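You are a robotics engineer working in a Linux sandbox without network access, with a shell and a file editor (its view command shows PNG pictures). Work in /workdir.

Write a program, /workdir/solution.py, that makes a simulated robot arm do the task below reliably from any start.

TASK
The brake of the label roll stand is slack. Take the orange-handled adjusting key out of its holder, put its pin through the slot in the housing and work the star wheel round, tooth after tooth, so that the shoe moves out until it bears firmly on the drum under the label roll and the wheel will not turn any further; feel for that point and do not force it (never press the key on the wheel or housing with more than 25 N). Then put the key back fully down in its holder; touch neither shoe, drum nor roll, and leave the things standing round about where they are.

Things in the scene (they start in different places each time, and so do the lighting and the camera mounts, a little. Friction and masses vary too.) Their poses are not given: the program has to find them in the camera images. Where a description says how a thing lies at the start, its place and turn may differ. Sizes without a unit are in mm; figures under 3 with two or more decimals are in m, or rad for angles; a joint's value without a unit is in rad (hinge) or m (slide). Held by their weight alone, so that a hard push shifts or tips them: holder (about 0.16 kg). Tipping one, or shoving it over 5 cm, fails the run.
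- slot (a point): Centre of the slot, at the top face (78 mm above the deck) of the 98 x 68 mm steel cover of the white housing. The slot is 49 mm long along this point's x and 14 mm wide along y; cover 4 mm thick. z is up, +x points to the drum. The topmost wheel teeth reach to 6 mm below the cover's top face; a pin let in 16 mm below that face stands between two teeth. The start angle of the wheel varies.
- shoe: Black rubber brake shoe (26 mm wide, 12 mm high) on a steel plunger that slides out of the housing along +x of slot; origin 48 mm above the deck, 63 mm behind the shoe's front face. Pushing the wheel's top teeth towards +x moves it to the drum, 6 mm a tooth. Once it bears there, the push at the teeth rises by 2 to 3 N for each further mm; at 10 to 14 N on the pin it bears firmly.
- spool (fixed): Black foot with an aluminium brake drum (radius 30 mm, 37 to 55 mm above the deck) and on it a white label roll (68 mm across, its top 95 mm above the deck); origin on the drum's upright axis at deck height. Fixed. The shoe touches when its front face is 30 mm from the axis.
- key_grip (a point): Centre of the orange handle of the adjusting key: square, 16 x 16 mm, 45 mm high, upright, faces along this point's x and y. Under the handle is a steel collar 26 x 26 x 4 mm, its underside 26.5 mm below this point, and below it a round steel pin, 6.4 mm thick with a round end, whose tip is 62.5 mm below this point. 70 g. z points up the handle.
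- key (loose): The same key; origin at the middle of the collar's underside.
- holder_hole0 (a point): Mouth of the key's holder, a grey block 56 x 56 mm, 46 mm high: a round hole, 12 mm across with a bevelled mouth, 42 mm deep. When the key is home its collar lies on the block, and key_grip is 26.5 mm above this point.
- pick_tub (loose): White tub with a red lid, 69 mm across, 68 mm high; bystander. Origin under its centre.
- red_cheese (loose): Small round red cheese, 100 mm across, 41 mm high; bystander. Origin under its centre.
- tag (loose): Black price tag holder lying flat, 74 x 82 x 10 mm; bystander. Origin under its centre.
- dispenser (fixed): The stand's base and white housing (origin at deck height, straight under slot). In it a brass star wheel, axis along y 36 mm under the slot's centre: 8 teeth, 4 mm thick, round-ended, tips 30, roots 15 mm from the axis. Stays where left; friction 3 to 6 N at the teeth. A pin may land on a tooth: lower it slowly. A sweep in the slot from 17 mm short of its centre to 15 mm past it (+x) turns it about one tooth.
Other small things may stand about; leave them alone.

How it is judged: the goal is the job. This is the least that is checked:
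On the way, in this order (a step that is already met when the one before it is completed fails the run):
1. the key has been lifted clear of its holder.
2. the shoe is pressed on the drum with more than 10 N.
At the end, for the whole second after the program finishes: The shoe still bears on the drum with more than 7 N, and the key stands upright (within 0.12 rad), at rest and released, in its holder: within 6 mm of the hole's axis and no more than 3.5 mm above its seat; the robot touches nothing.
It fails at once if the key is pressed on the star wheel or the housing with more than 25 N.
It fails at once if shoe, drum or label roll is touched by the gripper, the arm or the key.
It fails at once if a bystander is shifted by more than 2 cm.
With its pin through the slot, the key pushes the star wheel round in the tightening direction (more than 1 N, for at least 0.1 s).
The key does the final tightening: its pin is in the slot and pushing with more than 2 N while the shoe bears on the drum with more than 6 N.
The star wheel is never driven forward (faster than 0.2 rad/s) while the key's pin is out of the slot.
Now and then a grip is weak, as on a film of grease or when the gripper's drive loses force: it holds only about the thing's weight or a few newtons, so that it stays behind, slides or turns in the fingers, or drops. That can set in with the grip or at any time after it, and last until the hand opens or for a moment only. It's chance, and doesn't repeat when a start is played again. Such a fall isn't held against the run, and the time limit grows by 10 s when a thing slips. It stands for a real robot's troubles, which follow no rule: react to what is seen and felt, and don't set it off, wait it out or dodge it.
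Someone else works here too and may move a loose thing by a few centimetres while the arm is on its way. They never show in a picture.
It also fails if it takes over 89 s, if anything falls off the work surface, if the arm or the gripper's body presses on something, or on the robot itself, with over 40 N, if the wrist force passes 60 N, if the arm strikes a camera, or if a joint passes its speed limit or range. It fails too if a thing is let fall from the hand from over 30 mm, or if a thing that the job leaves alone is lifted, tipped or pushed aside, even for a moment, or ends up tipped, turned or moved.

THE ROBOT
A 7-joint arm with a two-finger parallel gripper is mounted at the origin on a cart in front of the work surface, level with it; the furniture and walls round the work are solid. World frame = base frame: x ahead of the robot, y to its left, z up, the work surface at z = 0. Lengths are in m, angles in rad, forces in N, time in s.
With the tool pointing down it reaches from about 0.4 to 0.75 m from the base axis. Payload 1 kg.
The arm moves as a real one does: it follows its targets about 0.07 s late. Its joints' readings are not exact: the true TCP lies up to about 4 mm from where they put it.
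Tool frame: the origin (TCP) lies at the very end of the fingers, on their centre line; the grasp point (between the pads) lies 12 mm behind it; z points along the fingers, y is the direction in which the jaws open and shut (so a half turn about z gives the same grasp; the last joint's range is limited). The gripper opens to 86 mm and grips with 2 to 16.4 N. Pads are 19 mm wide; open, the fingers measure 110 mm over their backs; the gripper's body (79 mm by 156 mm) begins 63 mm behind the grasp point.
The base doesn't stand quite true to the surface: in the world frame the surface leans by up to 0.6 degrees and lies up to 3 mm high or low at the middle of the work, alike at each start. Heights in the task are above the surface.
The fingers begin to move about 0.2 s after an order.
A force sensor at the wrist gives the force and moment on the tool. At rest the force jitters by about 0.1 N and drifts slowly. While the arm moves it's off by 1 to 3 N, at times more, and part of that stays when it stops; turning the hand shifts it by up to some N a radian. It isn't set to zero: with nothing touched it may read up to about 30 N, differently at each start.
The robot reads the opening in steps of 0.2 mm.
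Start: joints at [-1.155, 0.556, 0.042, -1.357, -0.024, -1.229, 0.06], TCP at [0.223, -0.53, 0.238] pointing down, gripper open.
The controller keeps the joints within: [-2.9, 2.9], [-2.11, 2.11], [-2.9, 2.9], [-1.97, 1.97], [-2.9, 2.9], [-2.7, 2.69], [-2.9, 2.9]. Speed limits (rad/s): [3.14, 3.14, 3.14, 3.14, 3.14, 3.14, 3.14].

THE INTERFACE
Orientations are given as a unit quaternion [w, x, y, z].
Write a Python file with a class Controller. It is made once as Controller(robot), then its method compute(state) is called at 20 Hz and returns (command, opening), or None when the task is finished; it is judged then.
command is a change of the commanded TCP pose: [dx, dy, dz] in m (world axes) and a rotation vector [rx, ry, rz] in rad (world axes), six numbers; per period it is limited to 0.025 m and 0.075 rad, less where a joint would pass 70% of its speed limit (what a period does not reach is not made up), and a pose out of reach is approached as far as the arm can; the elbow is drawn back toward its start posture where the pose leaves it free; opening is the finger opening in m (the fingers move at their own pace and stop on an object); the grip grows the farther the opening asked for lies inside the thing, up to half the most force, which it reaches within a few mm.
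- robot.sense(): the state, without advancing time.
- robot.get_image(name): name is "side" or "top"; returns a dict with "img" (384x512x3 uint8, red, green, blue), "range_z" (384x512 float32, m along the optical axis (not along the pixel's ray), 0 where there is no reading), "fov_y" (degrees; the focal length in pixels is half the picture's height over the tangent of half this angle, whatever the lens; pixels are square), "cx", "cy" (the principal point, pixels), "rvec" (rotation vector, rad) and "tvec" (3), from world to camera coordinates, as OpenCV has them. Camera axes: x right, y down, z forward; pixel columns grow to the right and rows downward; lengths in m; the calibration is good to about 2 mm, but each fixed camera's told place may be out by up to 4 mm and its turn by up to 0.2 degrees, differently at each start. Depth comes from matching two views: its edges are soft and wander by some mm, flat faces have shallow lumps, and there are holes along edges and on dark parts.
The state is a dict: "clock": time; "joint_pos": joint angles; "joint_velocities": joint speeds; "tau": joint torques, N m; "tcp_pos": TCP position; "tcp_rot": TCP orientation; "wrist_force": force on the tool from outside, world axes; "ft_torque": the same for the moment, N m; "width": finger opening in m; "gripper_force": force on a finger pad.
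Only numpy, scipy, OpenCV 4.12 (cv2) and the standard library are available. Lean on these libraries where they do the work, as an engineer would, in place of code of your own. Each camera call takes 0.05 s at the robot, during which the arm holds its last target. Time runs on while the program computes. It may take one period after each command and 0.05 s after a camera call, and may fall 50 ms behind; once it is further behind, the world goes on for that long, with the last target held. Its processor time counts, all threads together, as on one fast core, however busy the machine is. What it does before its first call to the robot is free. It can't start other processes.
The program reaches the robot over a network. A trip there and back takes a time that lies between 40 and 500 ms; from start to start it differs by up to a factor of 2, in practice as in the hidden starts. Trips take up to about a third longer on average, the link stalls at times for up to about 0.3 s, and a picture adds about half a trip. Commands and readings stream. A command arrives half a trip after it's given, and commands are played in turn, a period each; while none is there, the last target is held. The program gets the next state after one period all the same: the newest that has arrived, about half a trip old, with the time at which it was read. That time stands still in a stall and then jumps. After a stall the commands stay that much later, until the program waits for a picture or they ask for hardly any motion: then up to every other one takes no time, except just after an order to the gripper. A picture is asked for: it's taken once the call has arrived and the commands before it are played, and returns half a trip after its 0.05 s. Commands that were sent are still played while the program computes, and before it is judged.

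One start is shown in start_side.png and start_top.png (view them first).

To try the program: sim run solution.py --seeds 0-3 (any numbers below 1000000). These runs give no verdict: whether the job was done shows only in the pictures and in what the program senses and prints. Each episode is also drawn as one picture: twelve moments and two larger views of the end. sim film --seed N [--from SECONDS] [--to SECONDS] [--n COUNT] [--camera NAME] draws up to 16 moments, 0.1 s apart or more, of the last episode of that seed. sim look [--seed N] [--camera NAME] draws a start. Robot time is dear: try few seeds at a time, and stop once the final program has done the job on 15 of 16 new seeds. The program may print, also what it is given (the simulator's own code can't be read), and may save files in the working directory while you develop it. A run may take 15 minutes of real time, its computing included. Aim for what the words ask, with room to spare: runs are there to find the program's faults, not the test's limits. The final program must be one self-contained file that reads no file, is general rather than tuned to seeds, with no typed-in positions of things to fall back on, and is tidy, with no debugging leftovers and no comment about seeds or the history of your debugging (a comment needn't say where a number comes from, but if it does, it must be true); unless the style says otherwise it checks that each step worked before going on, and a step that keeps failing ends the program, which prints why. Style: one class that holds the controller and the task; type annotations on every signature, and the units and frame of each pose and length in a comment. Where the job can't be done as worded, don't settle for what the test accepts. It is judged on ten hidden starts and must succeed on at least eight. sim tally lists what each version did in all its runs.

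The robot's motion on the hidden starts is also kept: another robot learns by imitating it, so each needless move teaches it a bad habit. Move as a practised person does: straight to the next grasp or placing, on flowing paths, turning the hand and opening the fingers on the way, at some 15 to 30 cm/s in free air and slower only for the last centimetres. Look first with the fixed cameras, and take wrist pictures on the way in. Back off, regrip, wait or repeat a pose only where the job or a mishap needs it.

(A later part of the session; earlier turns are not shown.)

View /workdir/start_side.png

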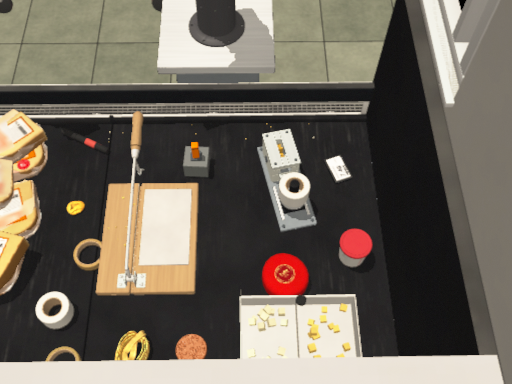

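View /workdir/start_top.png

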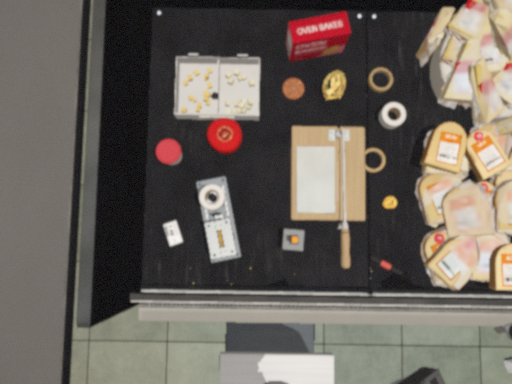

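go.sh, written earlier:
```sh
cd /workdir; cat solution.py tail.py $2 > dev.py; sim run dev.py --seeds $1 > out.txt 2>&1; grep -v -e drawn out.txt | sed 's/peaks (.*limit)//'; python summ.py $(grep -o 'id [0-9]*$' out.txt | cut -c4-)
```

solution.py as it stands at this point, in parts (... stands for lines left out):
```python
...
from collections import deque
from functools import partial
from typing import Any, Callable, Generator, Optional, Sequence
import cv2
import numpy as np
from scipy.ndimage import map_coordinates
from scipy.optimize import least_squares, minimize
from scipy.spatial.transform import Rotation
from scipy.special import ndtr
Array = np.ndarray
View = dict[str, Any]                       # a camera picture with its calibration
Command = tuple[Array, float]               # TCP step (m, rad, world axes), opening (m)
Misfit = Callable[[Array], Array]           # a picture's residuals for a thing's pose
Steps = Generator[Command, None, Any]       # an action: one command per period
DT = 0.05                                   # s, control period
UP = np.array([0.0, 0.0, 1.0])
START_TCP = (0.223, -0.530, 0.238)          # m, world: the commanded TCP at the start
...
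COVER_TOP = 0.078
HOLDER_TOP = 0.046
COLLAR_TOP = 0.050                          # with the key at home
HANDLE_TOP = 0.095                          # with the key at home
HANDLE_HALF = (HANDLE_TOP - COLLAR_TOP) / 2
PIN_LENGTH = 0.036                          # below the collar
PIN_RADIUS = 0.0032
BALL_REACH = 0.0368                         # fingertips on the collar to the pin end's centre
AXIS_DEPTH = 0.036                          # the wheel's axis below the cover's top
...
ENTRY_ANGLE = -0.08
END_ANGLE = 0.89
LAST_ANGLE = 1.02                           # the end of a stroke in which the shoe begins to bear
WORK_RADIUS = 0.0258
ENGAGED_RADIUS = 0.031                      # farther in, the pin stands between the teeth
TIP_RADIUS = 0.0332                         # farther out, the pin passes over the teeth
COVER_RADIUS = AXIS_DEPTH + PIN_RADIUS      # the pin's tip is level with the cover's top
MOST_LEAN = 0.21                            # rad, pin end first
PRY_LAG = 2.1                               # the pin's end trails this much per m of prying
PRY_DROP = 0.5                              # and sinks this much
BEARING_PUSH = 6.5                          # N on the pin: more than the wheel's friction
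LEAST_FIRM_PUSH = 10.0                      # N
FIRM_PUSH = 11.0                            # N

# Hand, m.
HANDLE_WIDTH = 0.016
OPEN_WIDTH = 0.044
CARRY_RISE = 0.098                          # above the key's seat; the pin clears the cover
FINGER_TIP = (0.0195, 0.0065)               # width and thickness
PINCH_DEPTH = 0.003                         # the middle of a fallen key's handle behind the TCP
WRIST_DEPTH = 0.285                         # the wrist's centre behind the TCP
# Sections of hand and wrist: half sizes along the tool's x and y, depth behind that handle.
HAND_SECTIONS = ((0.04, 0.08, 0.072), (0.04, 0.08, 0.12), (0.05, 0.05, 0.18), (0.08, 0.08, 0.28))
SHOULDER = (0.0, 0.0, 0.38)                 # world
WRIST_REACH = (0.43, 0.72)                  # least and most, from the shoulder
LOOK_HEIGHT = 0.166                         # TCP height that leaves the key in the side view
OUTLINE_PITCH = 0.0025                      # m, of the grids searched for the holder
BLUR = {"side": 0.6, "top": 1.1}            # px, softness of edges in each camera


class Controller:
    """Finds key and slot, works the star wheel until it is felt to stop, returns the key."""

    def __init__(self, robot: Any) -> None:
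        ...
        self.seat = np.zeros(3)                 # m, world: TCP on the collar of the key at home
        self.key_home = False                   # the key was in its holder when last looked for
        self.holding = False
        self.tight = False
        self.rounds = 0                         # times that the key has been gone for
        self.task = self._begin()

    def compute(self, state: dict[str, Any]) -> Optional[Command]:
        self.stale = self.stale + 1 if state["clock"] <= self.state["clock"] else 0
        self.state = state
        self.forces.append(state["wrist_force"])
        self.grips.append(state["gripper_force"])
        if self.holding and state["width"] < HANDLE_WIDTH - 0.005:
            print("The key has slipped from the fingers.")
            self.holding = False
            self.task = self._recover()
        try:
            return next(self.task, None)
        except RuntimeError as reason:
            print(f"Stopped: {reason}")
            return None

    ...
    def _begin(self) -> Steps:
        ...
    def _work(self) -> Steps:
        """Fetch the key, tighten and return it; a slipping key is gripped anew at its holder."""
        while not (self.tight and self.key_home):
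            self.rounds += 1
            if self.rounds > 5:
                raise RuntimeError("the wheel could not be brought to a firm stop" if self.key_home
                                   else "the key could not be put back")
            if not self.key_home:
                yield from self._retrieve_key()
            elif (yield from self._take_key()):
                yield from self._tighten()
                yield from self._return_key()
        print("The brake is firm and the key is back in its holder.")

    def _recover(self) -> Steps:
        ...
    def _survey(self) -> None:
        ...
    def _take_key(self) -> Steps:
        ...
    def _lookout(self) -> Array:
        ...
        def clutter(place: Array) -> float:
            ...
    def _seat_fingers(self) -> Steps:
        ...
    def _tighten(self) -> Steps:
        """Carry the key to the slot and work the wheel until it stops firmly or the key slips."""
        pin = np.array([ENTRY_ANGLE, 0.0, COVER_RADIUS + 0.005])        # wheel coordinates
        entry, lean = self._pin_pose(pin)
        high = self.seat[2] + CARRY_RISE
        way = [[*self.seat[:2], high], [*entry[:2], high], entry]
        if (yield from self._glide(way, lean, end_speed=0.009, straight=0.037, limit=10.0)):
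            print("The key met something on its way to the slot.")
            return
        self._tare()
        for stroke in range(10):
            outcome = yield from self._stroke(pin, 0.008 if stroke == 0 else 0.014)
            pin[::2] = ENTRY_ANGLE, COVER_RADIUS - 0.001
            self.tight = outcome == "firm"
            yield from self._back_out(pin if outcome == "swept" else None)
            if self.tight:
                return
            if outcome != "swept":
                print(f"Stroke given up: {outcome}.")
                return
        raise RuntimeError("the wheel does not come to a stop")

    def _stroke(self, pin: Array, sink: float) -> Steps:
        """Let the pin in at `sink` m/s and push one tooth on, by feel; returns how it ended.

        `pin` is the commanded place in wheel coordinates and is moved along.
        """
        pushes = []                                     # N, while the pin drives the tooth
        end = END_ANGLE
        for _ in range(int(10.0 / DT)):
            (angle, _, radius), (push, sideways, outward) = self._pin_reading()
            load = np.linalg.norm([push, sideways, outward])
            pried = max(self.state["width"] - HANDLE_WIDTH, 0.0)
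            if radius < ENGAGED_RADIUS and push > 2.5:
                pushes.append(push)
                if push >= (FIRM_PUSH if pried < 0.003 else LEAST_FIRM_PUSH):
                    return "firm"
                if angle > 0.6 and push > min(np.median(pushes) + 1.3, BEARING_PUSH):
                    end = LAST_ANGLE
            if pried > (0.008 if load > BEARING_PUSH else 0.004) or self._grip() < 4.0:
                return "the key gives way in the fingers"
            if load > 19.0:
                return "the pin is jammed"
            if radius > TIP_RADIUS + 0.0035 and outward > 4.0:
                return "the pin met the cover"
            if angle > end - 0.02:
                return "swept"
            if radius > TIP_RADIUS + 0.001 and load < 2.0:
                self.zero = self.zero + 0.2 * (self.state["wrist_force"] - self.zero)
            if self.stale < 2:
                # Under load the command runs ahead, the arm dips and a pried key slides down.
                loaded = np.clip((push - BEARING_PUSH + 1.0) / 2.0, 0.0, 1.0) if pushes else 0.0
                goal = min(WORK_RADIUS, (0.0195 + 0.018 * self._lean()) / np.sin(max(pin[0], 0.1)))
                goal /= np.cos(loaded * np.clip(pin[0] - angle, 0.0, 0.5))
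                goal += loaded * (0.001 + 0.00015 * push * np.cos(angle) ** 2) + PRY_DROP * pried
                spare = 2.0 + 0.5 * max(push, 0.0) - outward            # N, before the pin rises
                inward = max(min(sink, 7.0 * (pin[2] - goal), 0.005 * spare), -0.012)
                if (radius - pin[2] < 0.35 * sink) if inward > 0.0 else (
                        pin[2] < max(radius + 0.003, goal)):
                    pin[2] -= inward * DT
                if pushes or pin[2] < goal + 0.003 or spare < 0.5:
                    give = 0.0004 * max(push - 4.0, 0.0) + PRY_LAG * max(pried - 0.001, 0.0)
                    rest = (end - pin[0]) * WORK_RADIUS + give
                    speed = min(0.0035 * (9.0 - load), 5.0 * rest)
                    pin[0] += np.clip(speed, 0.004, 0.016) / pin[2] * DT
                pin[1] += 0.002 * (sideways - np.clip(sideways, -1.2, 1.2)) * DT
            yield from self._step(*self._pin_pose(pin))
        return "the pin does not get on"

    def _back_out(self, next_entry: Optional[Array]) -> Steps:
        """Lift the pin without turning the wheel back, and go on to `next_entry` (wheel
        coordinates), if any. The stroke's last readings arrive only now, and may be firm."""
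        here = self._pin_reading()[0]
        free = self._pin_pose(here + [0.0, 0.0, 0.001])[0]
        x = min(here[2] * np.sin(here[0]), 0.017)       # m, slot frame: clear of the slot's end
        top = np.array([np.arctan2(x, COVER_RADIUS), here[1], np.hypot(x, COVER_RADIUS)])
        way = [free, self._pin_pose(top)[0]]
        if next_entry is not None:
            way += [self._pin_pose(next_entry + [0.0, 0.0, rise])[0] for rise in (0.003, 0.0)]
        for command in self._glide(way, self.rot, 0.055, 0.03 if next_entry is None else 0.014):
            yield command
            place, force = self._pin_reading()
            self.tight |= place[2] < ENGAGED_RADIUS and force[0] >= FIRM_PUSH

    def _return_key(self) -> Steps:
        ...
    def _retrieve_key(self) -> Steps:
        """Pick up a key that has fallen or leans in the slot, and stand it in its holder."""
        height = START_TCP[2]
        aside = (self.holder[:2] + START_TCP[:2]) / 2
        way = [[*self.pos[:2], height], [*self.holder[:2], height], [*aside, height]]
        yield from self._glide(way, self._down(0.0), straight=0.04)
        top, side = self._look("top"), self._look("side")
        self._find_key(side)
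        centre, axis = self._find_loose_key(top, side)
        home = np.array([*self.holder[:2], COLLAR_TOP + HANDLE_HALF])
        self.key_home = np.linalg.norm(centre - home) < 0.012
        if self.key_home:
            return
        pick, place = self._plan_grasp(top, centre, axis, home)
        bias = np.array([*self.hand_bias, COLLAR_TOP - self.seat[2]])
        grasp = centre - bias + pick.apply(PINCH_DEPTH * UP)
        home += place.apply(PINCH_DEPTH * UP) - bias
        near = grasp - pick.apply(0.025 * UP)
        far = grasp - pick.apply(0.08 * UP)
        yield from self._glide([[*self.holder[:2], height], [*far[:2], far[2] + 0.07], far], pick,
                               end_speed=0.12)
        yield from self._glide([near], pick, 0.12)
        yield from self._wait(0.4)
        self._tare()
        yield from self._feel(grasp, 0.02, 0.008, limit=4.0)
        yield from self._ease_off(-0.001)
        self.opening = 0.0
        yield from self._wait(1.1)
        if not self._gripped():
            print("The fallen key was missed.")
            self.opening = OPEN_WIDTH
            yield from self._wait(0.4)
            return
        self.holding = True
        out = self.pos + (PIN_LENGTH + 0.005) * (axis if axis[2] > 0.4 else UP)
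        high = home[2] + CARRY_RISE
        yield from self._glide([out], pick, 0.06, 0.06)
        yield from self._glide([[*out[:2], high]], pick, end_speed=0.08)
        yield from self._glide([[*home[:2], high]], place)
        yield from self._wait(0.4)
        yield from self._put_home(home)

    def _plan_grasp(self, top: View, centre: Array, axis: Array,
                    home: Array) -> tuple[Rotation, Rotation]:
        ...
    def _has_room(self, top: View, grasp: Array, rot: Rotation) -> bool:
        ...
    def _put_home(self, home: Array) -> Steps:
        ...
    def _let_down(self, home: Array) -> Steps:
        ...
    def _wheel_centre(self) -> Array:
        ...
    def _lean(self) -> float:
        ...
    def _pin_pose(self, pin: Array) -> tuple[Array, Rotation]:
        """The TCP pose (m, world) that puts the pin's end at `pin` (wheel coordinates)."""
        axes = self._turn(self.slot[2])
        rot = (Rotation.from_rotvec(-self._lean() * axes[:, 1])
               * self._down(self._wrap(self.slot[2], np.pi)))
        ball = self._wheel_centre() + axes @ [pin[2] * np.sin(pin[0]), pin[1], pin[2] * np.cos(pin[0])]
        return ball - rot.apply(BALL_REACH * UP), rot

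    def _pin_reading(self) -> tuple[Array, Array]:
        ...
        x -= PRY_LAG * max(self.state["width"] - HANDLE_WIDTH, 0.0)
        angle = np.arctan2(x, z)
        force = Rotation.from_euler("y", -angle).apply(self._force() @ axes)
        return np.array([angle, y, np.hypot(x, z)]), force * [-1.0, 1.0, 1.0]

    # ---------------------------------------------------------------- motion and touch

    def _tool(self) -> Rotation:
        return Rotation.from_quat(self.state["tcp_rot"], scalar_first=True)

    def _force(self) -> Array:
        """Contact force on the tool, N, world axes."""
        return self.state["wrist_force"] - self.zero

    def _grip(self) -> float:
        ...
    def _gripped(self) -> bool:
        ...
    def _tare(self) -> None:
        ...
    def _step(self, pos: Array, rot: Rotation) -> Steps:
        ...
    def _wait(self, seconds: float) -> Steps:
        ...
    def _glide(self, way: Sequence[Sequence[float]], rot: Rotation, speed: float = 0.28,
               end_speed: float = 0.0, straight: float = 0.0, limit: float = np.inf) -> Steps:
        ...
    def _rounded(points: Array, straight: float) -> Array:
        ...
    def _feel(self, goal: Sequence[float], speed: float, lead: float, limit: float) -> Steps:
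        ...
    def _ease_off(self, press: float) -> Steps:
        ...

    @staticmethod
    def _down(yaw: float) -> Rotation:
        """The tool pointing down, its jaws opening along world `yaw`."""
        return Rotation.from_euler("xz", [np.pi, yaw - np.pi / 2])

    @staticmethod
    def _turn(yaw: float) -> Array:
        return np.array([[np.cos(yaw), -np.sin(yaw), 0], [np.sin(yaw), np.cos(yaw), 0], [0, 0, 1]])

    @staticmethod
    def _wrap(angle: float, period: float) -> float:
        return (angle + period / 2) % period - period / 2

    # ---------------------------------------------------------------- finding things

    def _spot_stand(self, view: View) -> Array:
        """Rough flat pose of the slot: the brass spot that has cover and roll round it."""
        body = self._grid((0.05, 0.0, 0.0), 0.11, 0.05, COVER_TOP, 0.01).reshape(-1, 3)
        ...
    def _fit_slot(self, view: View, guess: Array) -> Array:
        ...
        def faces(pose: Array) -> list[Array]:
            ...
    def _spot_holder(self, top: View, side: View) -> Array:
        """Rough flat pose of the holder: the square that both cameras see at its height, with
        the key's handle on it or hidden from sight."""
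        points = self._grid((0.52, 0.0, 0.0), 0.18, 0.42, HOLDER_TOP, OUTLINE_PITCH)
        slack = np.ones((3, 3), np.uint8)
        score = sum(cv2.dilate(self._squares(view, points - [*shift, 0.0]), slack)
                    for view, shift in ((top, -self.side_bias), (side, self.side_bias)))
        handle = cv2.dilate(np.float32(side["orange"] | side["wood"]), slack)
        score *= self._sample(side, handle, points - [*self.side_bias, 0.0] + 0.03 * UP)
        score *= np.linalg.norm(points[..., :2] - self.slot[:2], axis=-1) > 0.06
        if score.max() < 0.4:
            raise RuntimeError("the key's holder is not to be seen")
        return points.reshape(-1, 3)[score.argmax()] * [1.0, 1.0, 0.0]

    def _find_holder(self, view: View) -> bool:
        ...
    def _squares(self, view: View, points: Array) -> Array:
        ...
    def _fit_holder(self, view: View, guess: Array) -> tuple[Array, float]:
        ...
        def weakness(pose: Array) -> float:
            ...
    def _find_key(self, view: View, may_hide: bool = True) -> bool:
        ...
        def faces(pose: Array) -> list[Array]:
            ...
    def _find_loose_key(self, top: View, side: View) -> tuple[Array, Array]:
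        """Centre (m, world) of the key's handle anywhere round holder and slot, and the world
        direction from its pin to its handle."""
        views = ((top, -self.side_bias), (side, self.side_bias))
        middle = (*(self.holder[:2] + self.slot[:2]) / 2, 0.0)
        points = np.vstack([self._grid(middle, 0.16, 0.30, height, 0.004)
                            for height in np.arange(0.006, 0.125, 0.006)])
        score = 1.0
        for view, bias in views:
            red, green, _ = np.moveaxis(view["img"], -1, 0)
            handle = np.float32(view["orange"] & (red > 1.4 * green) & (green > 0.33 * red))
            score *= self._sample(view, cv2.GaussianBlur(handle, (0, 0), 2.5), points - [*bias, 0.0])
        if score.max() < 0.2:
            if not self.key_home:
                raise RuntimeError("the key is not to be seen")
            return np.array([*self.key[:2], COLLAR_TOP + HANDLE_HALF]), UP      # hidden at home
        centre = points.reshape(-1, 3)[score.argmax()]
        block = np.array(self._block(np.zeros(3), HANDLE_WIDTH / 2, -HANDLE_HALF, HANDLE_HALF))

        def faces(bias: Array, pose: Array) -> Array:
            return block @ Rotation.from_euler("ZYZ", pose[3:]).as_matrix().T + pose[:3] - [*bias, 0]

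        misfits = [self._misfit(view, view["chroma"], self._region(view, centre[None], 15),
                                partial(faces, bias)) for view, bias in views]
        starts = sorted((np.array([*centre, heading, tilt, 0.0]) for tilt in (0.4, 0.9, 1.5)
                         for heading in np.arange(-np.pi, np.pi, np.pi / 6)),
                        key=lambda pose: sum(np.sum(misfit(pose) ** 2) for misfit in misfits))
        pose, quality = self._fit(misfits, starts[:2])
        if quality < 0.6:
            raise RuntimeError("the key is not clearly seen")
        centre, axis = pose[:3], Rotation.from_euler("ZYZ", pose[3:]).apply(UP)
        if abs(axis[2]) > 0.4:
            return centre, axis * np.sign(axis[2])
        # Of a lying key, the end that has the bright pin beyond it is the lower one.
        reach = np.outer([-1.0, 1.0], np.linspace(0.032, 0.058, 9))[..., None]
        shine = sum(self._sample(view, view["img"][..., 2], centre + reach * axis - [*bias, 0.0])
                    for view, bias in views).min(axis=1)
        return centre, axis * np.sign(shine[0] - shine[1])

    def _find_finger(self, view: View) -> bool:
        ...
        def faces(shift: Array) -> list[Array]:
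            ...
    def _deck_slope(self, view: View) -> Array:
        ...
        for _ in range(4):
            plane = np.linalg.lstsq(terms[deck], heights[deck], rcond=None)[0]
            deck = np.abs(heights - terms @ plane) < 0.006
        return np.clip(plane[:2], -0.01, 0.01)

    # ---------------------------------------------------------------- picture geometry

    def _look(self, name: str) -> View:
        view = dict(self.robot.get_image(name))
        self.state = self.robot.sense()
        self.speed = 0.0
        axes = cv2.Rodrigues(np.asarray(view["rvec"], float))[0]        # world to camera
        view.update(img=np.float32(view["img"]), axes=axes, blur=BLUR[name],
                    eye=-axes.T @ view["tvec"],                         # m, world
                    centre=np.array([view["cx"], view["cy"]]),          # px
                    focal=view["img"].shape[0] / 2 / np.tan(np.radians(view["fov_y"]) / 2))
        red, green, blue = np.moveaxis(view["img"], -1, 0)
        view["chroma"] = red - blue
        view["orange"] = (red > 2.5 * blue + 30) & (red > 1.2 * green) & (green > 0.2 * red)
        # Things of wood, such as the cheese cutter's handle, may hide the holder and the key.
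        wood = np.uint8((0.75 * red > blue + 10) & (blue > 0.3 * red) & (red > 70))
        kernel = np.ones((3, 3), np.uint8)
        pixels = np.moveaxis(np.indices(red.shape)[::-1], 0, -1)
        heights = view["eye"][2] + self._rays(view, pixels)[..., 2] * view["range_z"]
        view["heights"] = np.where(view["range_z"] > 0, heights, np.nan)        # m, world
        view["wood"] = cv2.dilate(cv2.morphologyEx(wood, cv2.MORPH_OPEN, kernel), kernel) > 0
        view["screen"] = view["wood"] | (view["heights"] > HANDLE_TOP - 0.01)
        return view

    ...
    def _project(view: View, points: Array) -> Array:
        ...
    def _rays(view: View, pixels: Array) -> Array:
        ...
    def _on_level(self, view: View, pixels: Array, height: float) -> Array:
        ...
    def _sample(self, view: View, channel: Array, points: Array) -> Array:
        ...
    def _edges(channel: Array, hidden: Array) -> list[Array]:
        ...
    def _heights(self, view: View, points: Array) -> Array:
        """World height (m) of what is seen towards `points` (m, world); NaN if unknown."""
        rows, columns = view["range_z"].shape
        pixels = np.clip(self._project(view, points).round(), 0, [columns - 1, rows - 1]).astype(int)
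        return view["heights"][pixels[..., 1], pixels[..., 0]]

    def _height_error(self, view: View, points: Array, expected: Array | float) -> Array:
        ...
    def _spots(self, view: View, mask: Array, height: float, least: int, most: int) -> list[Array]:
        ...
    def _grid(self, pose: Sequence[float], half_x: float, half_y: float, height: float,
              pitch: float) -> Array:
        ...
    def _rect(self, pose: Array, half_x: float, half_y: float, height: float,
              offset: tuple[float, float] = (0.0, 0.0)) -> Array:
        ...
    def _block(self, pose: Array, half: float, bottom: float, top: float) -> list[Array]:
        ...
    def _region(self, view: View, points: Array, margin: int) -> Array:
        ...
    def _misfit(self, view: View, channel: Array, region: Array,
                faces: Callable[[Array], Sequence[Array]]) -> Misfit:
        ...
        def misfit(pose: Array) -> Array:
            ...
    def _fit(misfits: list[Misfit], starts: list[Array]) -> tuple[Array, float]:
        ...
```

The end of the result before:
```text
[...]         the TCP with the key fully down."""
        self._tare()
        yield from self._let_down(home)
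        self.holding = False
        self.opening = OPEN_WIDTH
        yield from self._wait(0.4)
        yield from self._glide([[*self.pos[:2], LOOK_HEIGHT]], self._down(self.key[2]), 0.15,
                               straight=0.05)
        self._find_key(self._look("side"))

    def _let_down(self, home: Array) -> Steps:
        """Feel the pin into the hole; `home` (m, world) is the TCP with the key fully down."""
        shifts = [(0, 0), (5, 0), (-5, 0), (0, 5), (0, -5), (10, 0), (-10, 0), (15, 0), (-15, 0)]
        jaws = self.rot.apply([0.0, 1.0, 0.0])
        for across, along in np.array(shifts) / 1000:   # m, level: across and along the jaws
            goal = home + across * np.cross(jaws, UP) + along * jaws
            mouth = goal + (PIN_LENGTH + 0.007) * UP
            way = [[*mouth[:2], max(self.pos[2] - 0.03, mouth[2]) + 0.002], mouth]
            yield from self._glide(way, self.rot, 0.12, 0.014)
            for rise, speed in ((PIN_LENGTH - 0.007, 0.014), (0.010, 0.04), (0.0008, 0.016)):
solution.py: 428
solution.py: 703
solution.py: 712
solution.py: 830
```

```bash
cd /workdir && python - <<'E'
s=open('solution.py').read()
def rep(a,b,n=1):
    global s
    assert s.count(a)==n,(a,s.count(a))
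    s=s.replace(a,b)
rep('''FIRM_PUSH = 11.0                            # N
''','''FIRM_PUSH = 11.0                            # N
SLOT_END_FORCE = -3.5                       # N outward; a tooth does not press the pin inward so
''')
rep('''            if radius < ENGAGED_RADIUS and push > 2.5:
''','''            if angle > 0.6 and outward < SLOT_END_FORCE:
                return "swept"
            if radius < ENGAGED_RADIUS and push > 2.5:
''')
rep('''            place, force = self._pin_reading()
            self.tight |= place[2] < ENGAGED_RADIUS and force[0] >= FIRM_PUSH
''','''            (_, _, radius), (push, _, outward) = self._pin_reading()
            self.tight |= radius < ENGAGED_RADIUS and push >= FIRM_PUSH and outward > SLOT_END_FORCE
''')
rep('''            if self.tight:
                return
''','''            if self.tight:
                print(f"The wheel came to a firm stop in stroke {stroke + 1}.")
                return
''')
rep('''        ball = self._wheel_centre() + axes @ [pin[2] * np.sin(pin[0]), pin[1], pin[2] * np.cos(pin[0])]
''','''        angle, y, radius = pin
        ball = self._wheel_centre() + axes @ [radius * np.sin(angle), y, radius * np.cos(angle)]
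''')
rep('''            score *= self._sample(view, cv2.GaussianBlur(handle, (0, 0), 2.5), points - [*bias, 0.0])
''','''            handle = cv2.GaussianBlur(handle, (0, 0), 2.5)
            score *= self._sample(view, handle, points - [*bias, 0.0])
''')
rep('''            return block @ Rotation.from_euler("ZYZ", pose[3:]).as_matrix().T + pose[:3] - [*bias, 0]
''','''            axes = Rotation.from_euler("ZYZ", pose[3:]).as_matrix()     # heading, tilt, roll
            return block @ axes.T + pose[:3] - [*bias, 0.0]
''')
rep('''        pixels = np.clip(self._project(view, points).round(), 0, [columns - 1, rows - 1]).astype(int)
''','''        pixels = np.int32(np.clip(self._project(view, points).round(), 0, [columns - 1, rows - 1]))
''')
rep('''        points = self._grid((0.52, 0.0, 0.0), 0.18, 0.42, HOLDER_TOP, OUTLINE_PITCH)
''','''        points = self._grid(*SEARCH_AREA, HOLDER_TOP, OUTLINE_PITCH)
''')
rep('''LOOK_HEIGHT = 0.166                         # TCP height that leaves the key in the side view
OUTLINE_PITCH = 0.0025                      # m, of the grids searched for the holder
''','''
# Looking, m.
LOOK_HEIGHT = 0.166                         # TCP height that leaves the key in the side view
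SEARCH_AREA = ((0.52, 0.0, 0.0), 0.18, 0.42)    # deck within reach: flat pose and half sizes
OUTLINE_PITCH = 0.0025                      # of the grids searched for the holder
''')
rep('''    def _tool(self) -> Rotation:
''','''    def _tool(self) -> Rotation:
        """The tool's orientation as read, tool to world."""
''')
rep('''    def _look(self, name: str) -> View:
''','''    def _look(self, name: str) -> View:
        """Take a picture and add its geometry, world heights (m) and colour masks."""
''')
rep('''    def _turn(yaw: float) -> Array:
''','''    def _turn(yaw: float) -> Array:
        """Rotation matrix for `yaw` (rad) about world z."""
''')
rep('''    def _wrap(angle: float, period: float) -> float:
''','''    def _wrap(angle: float, period: float) -> float:
        """`angle` (rad) brought within half a `period` (rad) of zero."""
''')
rep('''    def compute(self, state: dict[str, Any]) -> Optional[Command]:
''','''    def compute(self, state: dict[str, Any]) -> Optional[Command]:
        """The next command, or None when the job is done or given up."""
''')
rep('''        """Fetch the key, tighten and return it; a slipping key is gripped anew at its holder."""''',
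'''        """Fetch the key, tighten and return it. A key that slips or falls goes back to its holder
        and is gripped anew there."""''')
rep('''        bias = np.array([*self.hand_bias, COLLAR_TOP - self.seat[2]])
''','''        bias = np.array([*self.hand_bias, COLLAR_TOP - self.seat[2]])   # m, world: seen less read
''')
open('solution.py','w').write(s)
E
awk 'length>100{print FILENAME": "FNR}' solution.py; python -m pyflakes solution.py 2>&1 | head; python - <<'E'
import re,ast
s=open('/workdir/solution.py').read()
for n in re.findall(r'^([A-Z_]+) =',s,re.M):
    if len(re.findall(r'\b'+n+r'\b',s))<2: print('unused',n)
for f in ast.walk(ast.parse(s)):
    if isinstance(f,ast.FunctionDef):
        if f.returns is None or any(a.annotation is None and a.arg!='self' for a in f.args.args): print('ann',f.name)
        if len(re.findall(r'\b'+f.name+r'\b',s))<2: print('unused',f.name)
print(len(s.splitlines()))
E
python t8.py | cut -c1-150 | tail -30; sim run solution.py --seeds 200-205
```

```text
unused __init__
unused compute
911
c0_104016 slot [477.5 201.7  14.3] holder [466.3 -38.9  -1.1] key-h [ 1.1 -0.2 11.9] top-h [-1.  -1.5 -1. ] [0.96, 0.93, 'h0.75', 0.96, 'h0.85'] look 
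c1_38915 slot [508.2 160.3  36. ] holder [ 452.5 -100.5   -6.5] key-h [ 0.3 -0.  -3. ] top-h [-0.4 -0.5  0.7] [0.96, 0.92, 'h0.75', 0.95, 'h0.85'] loo
c2_86482 slot [483.2 200.   32.3] holder [488.1  56.9  11.2] key-h [ 1.5 -0.7 -9.1] top-h [ 1.1 -0.6  0. ] [0.96, 0.95, 'h0.78', 0.97, 'h0.88'] look [
c3_56262 slot [446.9 220.6 -12. ] holder [464.2  57.1  12.6] key-h [ 0.9 -0.7  4.2] top-h [-0.7 -0.4 -0.1] [0.96, 0.92, 'h0.76', 0.96, 'h0.86'] look [
c4_19716 slot [459.1 162.1  18.1] holder [448.3  11.3  -1.7] key-h [ 0.7 -0.3 10.5] top-h [-1.9  0.4 -0.3] [0.97, 0.95, 'h0.77', 0.97, 'h0.88'] look [
c5_115126 slot [434.2 105.8  25.3] holder [449.2 -86.6  -1.2] key-h [1.7 0.6 0.1] top-h [-0.7 -0.6 -0.2] [0.95, 0.95, 'h0.73', 0.94, 'h0.88'] look [0.
s101608 slot [531.  227.7  -7. ] holder [481.5  56.6 -11.3] key-h [ 1.   0.3 -4.3] top-h [-0.3  0.7 -0.7] [0.96, 0.95, 'h0.77', 0.95, 'h0.88'] look [0
s111226 slot [445.1 161.3  -4. ] holder [ 402.8 -170.7   -4.8] key-h [-0.7 -2.1  1. ] top-h [-0.8 -0.  -2.3] [0.92, 0.69, 'h0.36', 0.97, 'h0.47'] look
s36709 slot [417.6 138.3  -5.8] holder [436.4 -37.1 -14.5] key-h [ 1.  -0.9 -2.2] top-h [-1.6  0.3 -0.8] [0.95, 0.94, 'h0.71', 0.95, 'h0.83'] look [0.
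s38521 slot [461.9 136.2   2.8] holder [459.4  21.8   9.6] key-h [ 1.  -1.  -6.4] top-h [ 0.4 -0.4  0.9] [0.95, 0.95, 'h0.75', 0.96, 'h0.87'] look [0.
s42077 slot [434.8 191.3  38.2] holder [ 422.  -174.5    7.5] key-h [0. 0. 0.] top-h [-3.6 -2.  -6.8] [0.96, 0.94, 'h0.47', 'h0.39', 'h0.54'] look [ 2
s57333 slot [495.3 150.7  10. ] holder [ 428.4 -148.7   -7.9] key-h [-0.1  0.5  6.4] top-h [-3.9  0.9 -8.4] [0.96, 0.94, 'h0.51', 0.96, 'h0.63'] look 
s58265 slot [441.6  32.3  35.1] holder [ 429.4 -170.2    6.2] key-h [0. 0. 0.] top-h [-3.4 -5.3 -0.7] [0.96, 0.87, 'h0.51', 'h0.45', 'h0.43'] look [ 2
s80457 slot [446.5  92.    4.4] holder [ 417.5 -173.2    7.3] key-h [ 0.  0. -0.] top-h [-4.2 -0.1 -5.9] [0.95, 0.93, 'h0.45', 'h0.44', 'h0.70'] look 
s81255 slot [550.5 150.2  20.9] holder [ 422.3 -171.6    8.2] key-h [0. 0. 0.] top-h [-1.4  0.3 -1.5] [0.95, 0.92, 'h0.53', 'h0.62'] look [ 20. -70.] 
s82219 slot [571.1 144.7  35.8] holder [ 449.8 -192.2    5.1] key-h [ 0.  0. -0.] top-h [ 3.7  0.8 -0.4] [0.96, 0.91, 'h0.60', 'h0.55'] look [20. 70.]
s85280 slot [457.9 164.1  51.9] holder [ 465.3 -119.1   15.9] key-h [-0.1 -0.4  4.4] top-h [-1.1 -0.4 -0.9] [0.95, 0.86, 'h0.78', 0.97, 'h0.85'] look 
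s94147 slot [427.6  81.3   8.6] holder [ 398.1 -147.3   15. ] key-h [ 0.9 -1.3  4.2] top-h [-2.8  0.2 -1.7] [0.95, 0.93, 'h0.54', 0.95, 'h0.67'] look 
28143 slot [578.1 135.6  19.7] holder [465.1   3.  -17.5] key-h [0.9 0.2 0.1] top-h [ 0.5 -0.8  0.6] [0.96, 0.93, 'h0.76', 0.96, 'h0.88'] look [0. 0.]
15962 slot [425.   74.6  17.9] holder [ 434.5 -152.    -8.1] key-h [ 1.6 -0.5 15.2] top-h [-0.2 -0.2 -0.8] [0.96, 0.96, 'h0.45', 0.97, 'h0.56'] look [
1753 slot [523.3 224.5  20.9] holder [440.2 -10.5 -10. ] key-h [ 1.3  0.3 -2.7] top-h [ 0.3  0.3 -1.1] [0.96, 0.96, 'h0.73', 0.95, 'h0.88'] look [0. 0
28923 slot [486.8 160.4  20.1] holder [475.3  -0.6 -17.1] key-h [1.4 0.1 1.8] top-h [-1.7  0.1 -0.1] [0.96, 0.95, 'h0.74', 0.95, 'h0.88'] look [0. 0.]
20013 slot [466.5  83.6   6.5] holder [ 410.4 -119.1    3.4] key-h [ 0.9 -0.1 -4.8] top-h [-0.6 -0.5 -0.4] [0.96, 0.9, 'h0.74', 0.96, 'h0.86'] look [ 
44230 slot [441.3 106.6  16.9] holder [ 388.1 -197.8    5.1] key-h [0.4 0.2 7.2] top-h [-4.  -0.3  1.7] [0.94, 0.89, 'h0.48', 'h0.39', 0.96, 'h0.66'] 
25656 slot [440.3 242.3  28.3] holder [ 413.2 -187.2  -12.3] key-h [ 0.  0. -0.] top-h [-5.8  0.5 -2.1] [0.95, 0.95, 'h0.54', 'h0.72'] look [ 20. -70.
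16246 slot [501.6 159.8  -4.8] holder [479.1  11.  -14. ] key-h [ 0.9 -0.1  5.9] top-h [-0.1  0.8 -0.4] [0.96, 0.93, 'h0.75', 0.97, 'h0.87'] look [0. 
seed 200: ran (30.56 s, 1.07 s of it while the program computed)
  peaks (forces smoothed over 0.04 s; joint_speed as a share of its limit): {'wrist_N': 14.54, 'joint_speed': 0.36}
  printed:
    The wheel came to a firm stop in stroke 3.
    The brake is firm and the key is back in its holder.
seed 201: ran (30.67 s, 1.12 s of it while the program computed)
  peaks (forces smoothed over 0.04 s; joint_speed as a share of its limit): {'wrist_N': 15.37, 'joint_speed': 0.36}
  printed:
    The wheel came to a firm stop in stroke 3.
    The brake is firm and the key is back in its holder.
seed 202: ran (30.95 s, 1.27 s of it while the program computed)
  peaks (forces smoothed over 0.04 s; joint_speed as a share of its limit): {'wrist_N': 14.35, 'joint_speed': 0.31}
  printed:
    The wheel came to a firm stop in stroke 3.
    The brake is firm and the key is back in its holder.
seed 203: ran (31.42 s, 1.2 s of it while the program computed)
  peaks (forces smoothed over 0.04 s; joint_speed as a share of its limit): {'wrist_N': 14.92, 'joint_speed': 0.36}
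  printed:
    The wheel came to a firm stop in stroke 3.
    The brake is firm and the key is back in its holder.
seed 204: ran (31.57 s, 1.01 s of it while the program computed)
  peaks (forces smoothed over 0.04 s; joint_speed as a share of its limit): {'wrist_N': 13.74, 'joint_speed': 0.32}
  printed:
    The wheel came to a firm stop in stroke 3.
    The brake is firm and the key is back in its holder.
seed 205: ran (31.99 s, 1.07 s of it while the program computed)
  peaks (forces smoothed over 0.04 s; joint_speed as a share of its limit): {'wrist_N': 17.54, 'joint_speed': 0.27}
  printed:
    The wheel came to a firm stop in stroke 3.
    The brake is firm and the key is back in its holder.
seed 200 drawn, picture: /workdir/pics/film_70_200.png
seed 201 drawn, picture: /workdir/pics/film_70_201.png
seed 202 drawn, picture: /workdir/pics/film_70_202.png
seed 203 drawn, picture: /workdir/pics/film_70_203.png
seed 204 drawn, picture: /workdir/pics/film_70_204.png
seed 205 drawn, picture: /workdir/pics/film_70_205.png
6 run
```

View /workdir/pics/film_70_200.png

```bash
cd /workdir && sim run solution.py --seeds 206-210 | grep -v drawn | sed 's/peaks (.*limit)//'
```

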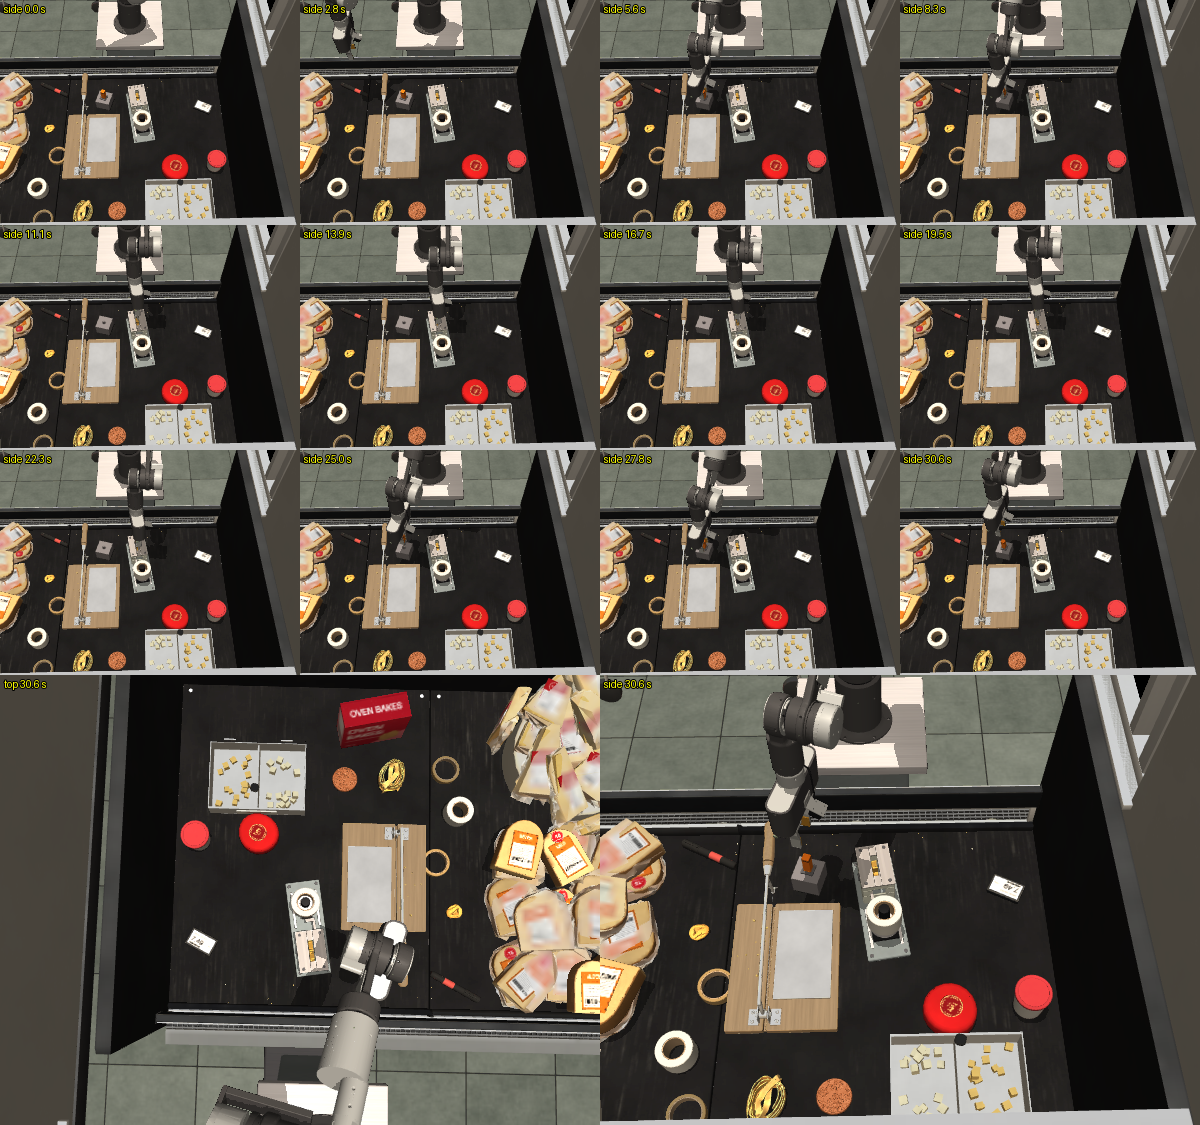

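```text
seed 206: ran (37.09 s, 0.83 s of it while the program computed)
  : {'wrist_N': 15.18, 'joint_speed': 0.22}
  printed:
    The wheel came to a firm stop in stroke 4.
    The brake is firm and the key is back in its holder.
seed 207: ran (29.89 s, 1.08 s of it while the program computed)
  : {'wrist_N': 12.91, 'joint_speed': 0.3}
  printed:
    The wheel came to a firm stop in stroke 3.
    The brake is firm and the key is back in its holder.
seed 208: ran (36.95 s, 1.09 s of it while the program computed)
  : {'wrist_N': 13.86, 'joint_speed': 0.3}
  printed:
    The wheel came to a firm stop in stroke 4.
    The brake is firm and the key is back in its holder.
seed 209: ran (30.98 s, 1.12 s of it while the program computed)
  : {'wrist_N': 17.42, 'joint_speed': 0.42}
  printed:
    The wheel came to a firm stop in stroke 3.
    The brake is firm and the key is back in its holder.
seed 210: ran (31.93 s, 1.07 s of it while the program computed)
  : {'wrist_N': 12.82, 'joint_speed': 0.29}
  printed:
    The wheel came to a firm stop in stroke 3.
    The brake is firm and the key is back in its holder.
5 run
```

```bash
cd /workdir && sim run solution.py --seeds 211-215 | sed 's/peaks (.*limit)//'; sim tally | tail -4; ls pics | grep -E '_2[01][0-9].png'
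```

```text
seed 211: ran (42.63 s, 0.93 s of it while the program computed)
  : {'wrist_N': 18.95, 'joint_speed': 0.3}
  printed:
    The wheel came to a firm stop in stroke 6.
    The brake is firm and the key is back in its holder.
seed 212: ran (32.07 s, 0.92 s of it while the program computed)
  : {'wrist_N': 15.21, 'joint_speed': 0.26}
  printed:
    The wheel came to a firm stop in stroke 3.
    The brake is firm and the key is back in its holder.
seed 213: ran (29.57 s, 1.16 s of it while the program computed)
  : {'wrist_N': 13.54, 'joint_speed': 0.32}
  printed:
    The wheel came to a firm stop in stroke 3.
    The brake is firm and the key is back in its holder.
seed 214: ran (31.49 s, 1.45 s of it while the program computed)
  : {'wrist_N': 17.17, 'joint_speed': 0.25}
  printed:
    The wheel came to a firm stop in stroke 3.
    The brake is firm and the key is back in its holder.
seed 215: ran (29.93 s, 1.06 s of it while the program computed)
  : {'wrist_N': 14.59, 'joint_speed': 0.28}
  printed:
    The wheel came to a firm stop in stroke 3.
    The brake is firm and the key is back in its holder.
seed 211 drawn, picture: /workdir/pics/film_80_211.png
seed 212 drawn, picture: /workdir/pics/film_80_212.png
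seed 213 drawn, picture: /workdir/pics/film_80_213.png
seed 214 drawn, picture: /workdir/pics/film_80_214.png
seed 215 drawn, picture: /workdir/pics/film_80_215.png
5 run
version 15, dev.py: 2 runs, on seeds 100-101; peak wrist force 14 N, highest fall 69 mm, largest shift of a thing to be left alone 0 mm
version 16, dev.py: 2 runs, on seeds 8,12; peak wrist force 14 N, highest fall 0 mm, largest shift of a thing to be left alone 0 mm
version 17, dev.py: 2 runs, on seeds 8,12; peak wrist force 15 N, highest fall 2 mm, largest shift of a thing to be left alone 0 mm
version 18, solution.py as it stands: 16 runs, on seeds 200-215; peak wrist force 19 N, highest fall 0 mm, largest shift of a thing to be left alone 0 mm
film_70_200.png
film_70_201.png
film_70_202.png
film_70_203.png
film_70_204.png
film_70_205.png
film_75_206.png
film_75_207.png
film_75_208.png
film_75_209.png
film_75_210.png
film_80_211.png
film_80_212.png
film_80_213.png
film_80_214.png
film_80_215.png
```

```bash
cd /workdir && python - <<'E'
import cv2,glob,numpy as np
T=[]
for f in sorted(glob.glob('pics/film_*_2[01][0-9].png'),key=lambda f:f[-7:]):
    im=cv2.imread(f); b=cv2.resize(im[810:980,730:1010],None,fx=1.6,fy=1.6,interpolation=cv2.INTER_CUBIC); cv2.putText(b,f[-7:-4],(3,15),0,.5,(0,255,255)); T.append(b)
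cv2.imwrite('v0.png',np.vstack([np.hstack(T[i:i+4]) for i in range(0,16,4)]))
E
bash go.sh 211
```

View /workdir/v0.png

```text
seed 211: ran (38.42 s, 0.84 s of it while the program computed)
  : {'wrist_N': 15.8, 'joint_speed': 0.3}
  printed:
    The wheel came to a firm stop in stroke 5.
    The brake is firm and the key is back in its holder.
    id 26885
1 run
== 26885 slot [566.9 141.4  32.2] slope [-0.1  4.6] seat 51.6 hb [-2.4  0.8] key [(422.2, 60.5, 3.6), (422.2, 60.5, 3.5), (419.0, 61.0, 3.4)] j4 -1.96
   take_key 0.5 (6.5s) F 15.5 
   st 9.6 (5.0s) first [-5.2 -0.4 30.1] [ 1.1 -0.5  2.2] amax 52 r 24.9-31.1 push med 1.1 max 4.6 back -0.7 |F| 4.7 fy 0.8 w 16.0 g 8.6
   st 15.5 (3.0s) first [-0.5 -0.8 29.6] [-1.9  0.5  2.1] amax 52 r 24.8-27.3 push med 3.3 max 4.0 back -0.8 |F| 4.0 fy 0.9 w 16.0 g 8.7
   st 19.4 (2.9s) first [ 1.7 -1.5 24.8] [2.8 0.4 1.4] amax 51 r 24.1-31.0 push med 3.6 max 4.1 back -4.1 |F| 5.2 fy -0.7 w 16.0 g 8.2
   st 23.1 (3.0s) first [-1.0 -0.2 26.9] [-2.1  0.1  0.2] amax 52 r 24.6-28.0 push med 3.7 max 4.1 back -1.0 |F| 4.1 fy -0.7 w 16.0 g 8.2
   st 27.0 (2.5s) first [ 1.8 -1.9 25.0] [2.6 0.0 1.3] amax 34 r 24.2-27.0 push med 4.0 max 11.9 back 9.2 |F| 12.3 fy -0.6 w 16.2 g 8.2
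   return_key 29.9 (6.1s) F 2.4 last held dz 0.8 w 16.0 F [0.0 0.4 0.4]
```

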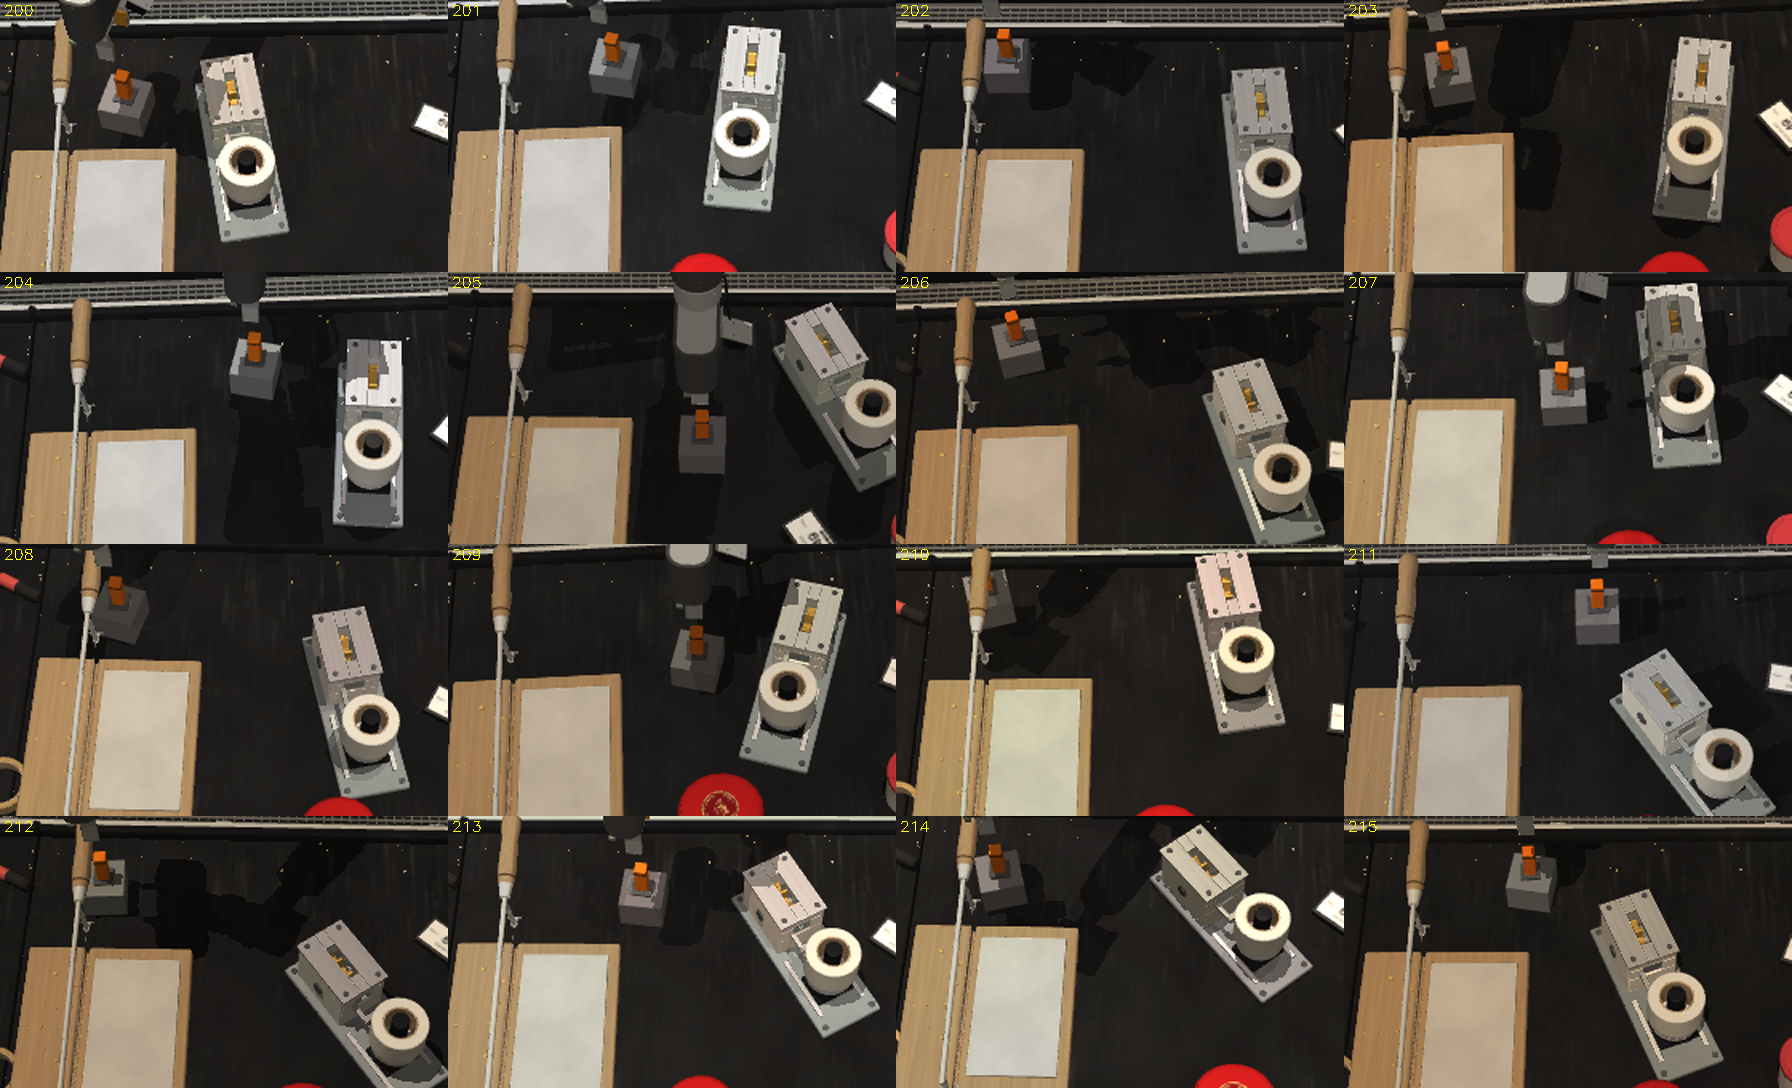

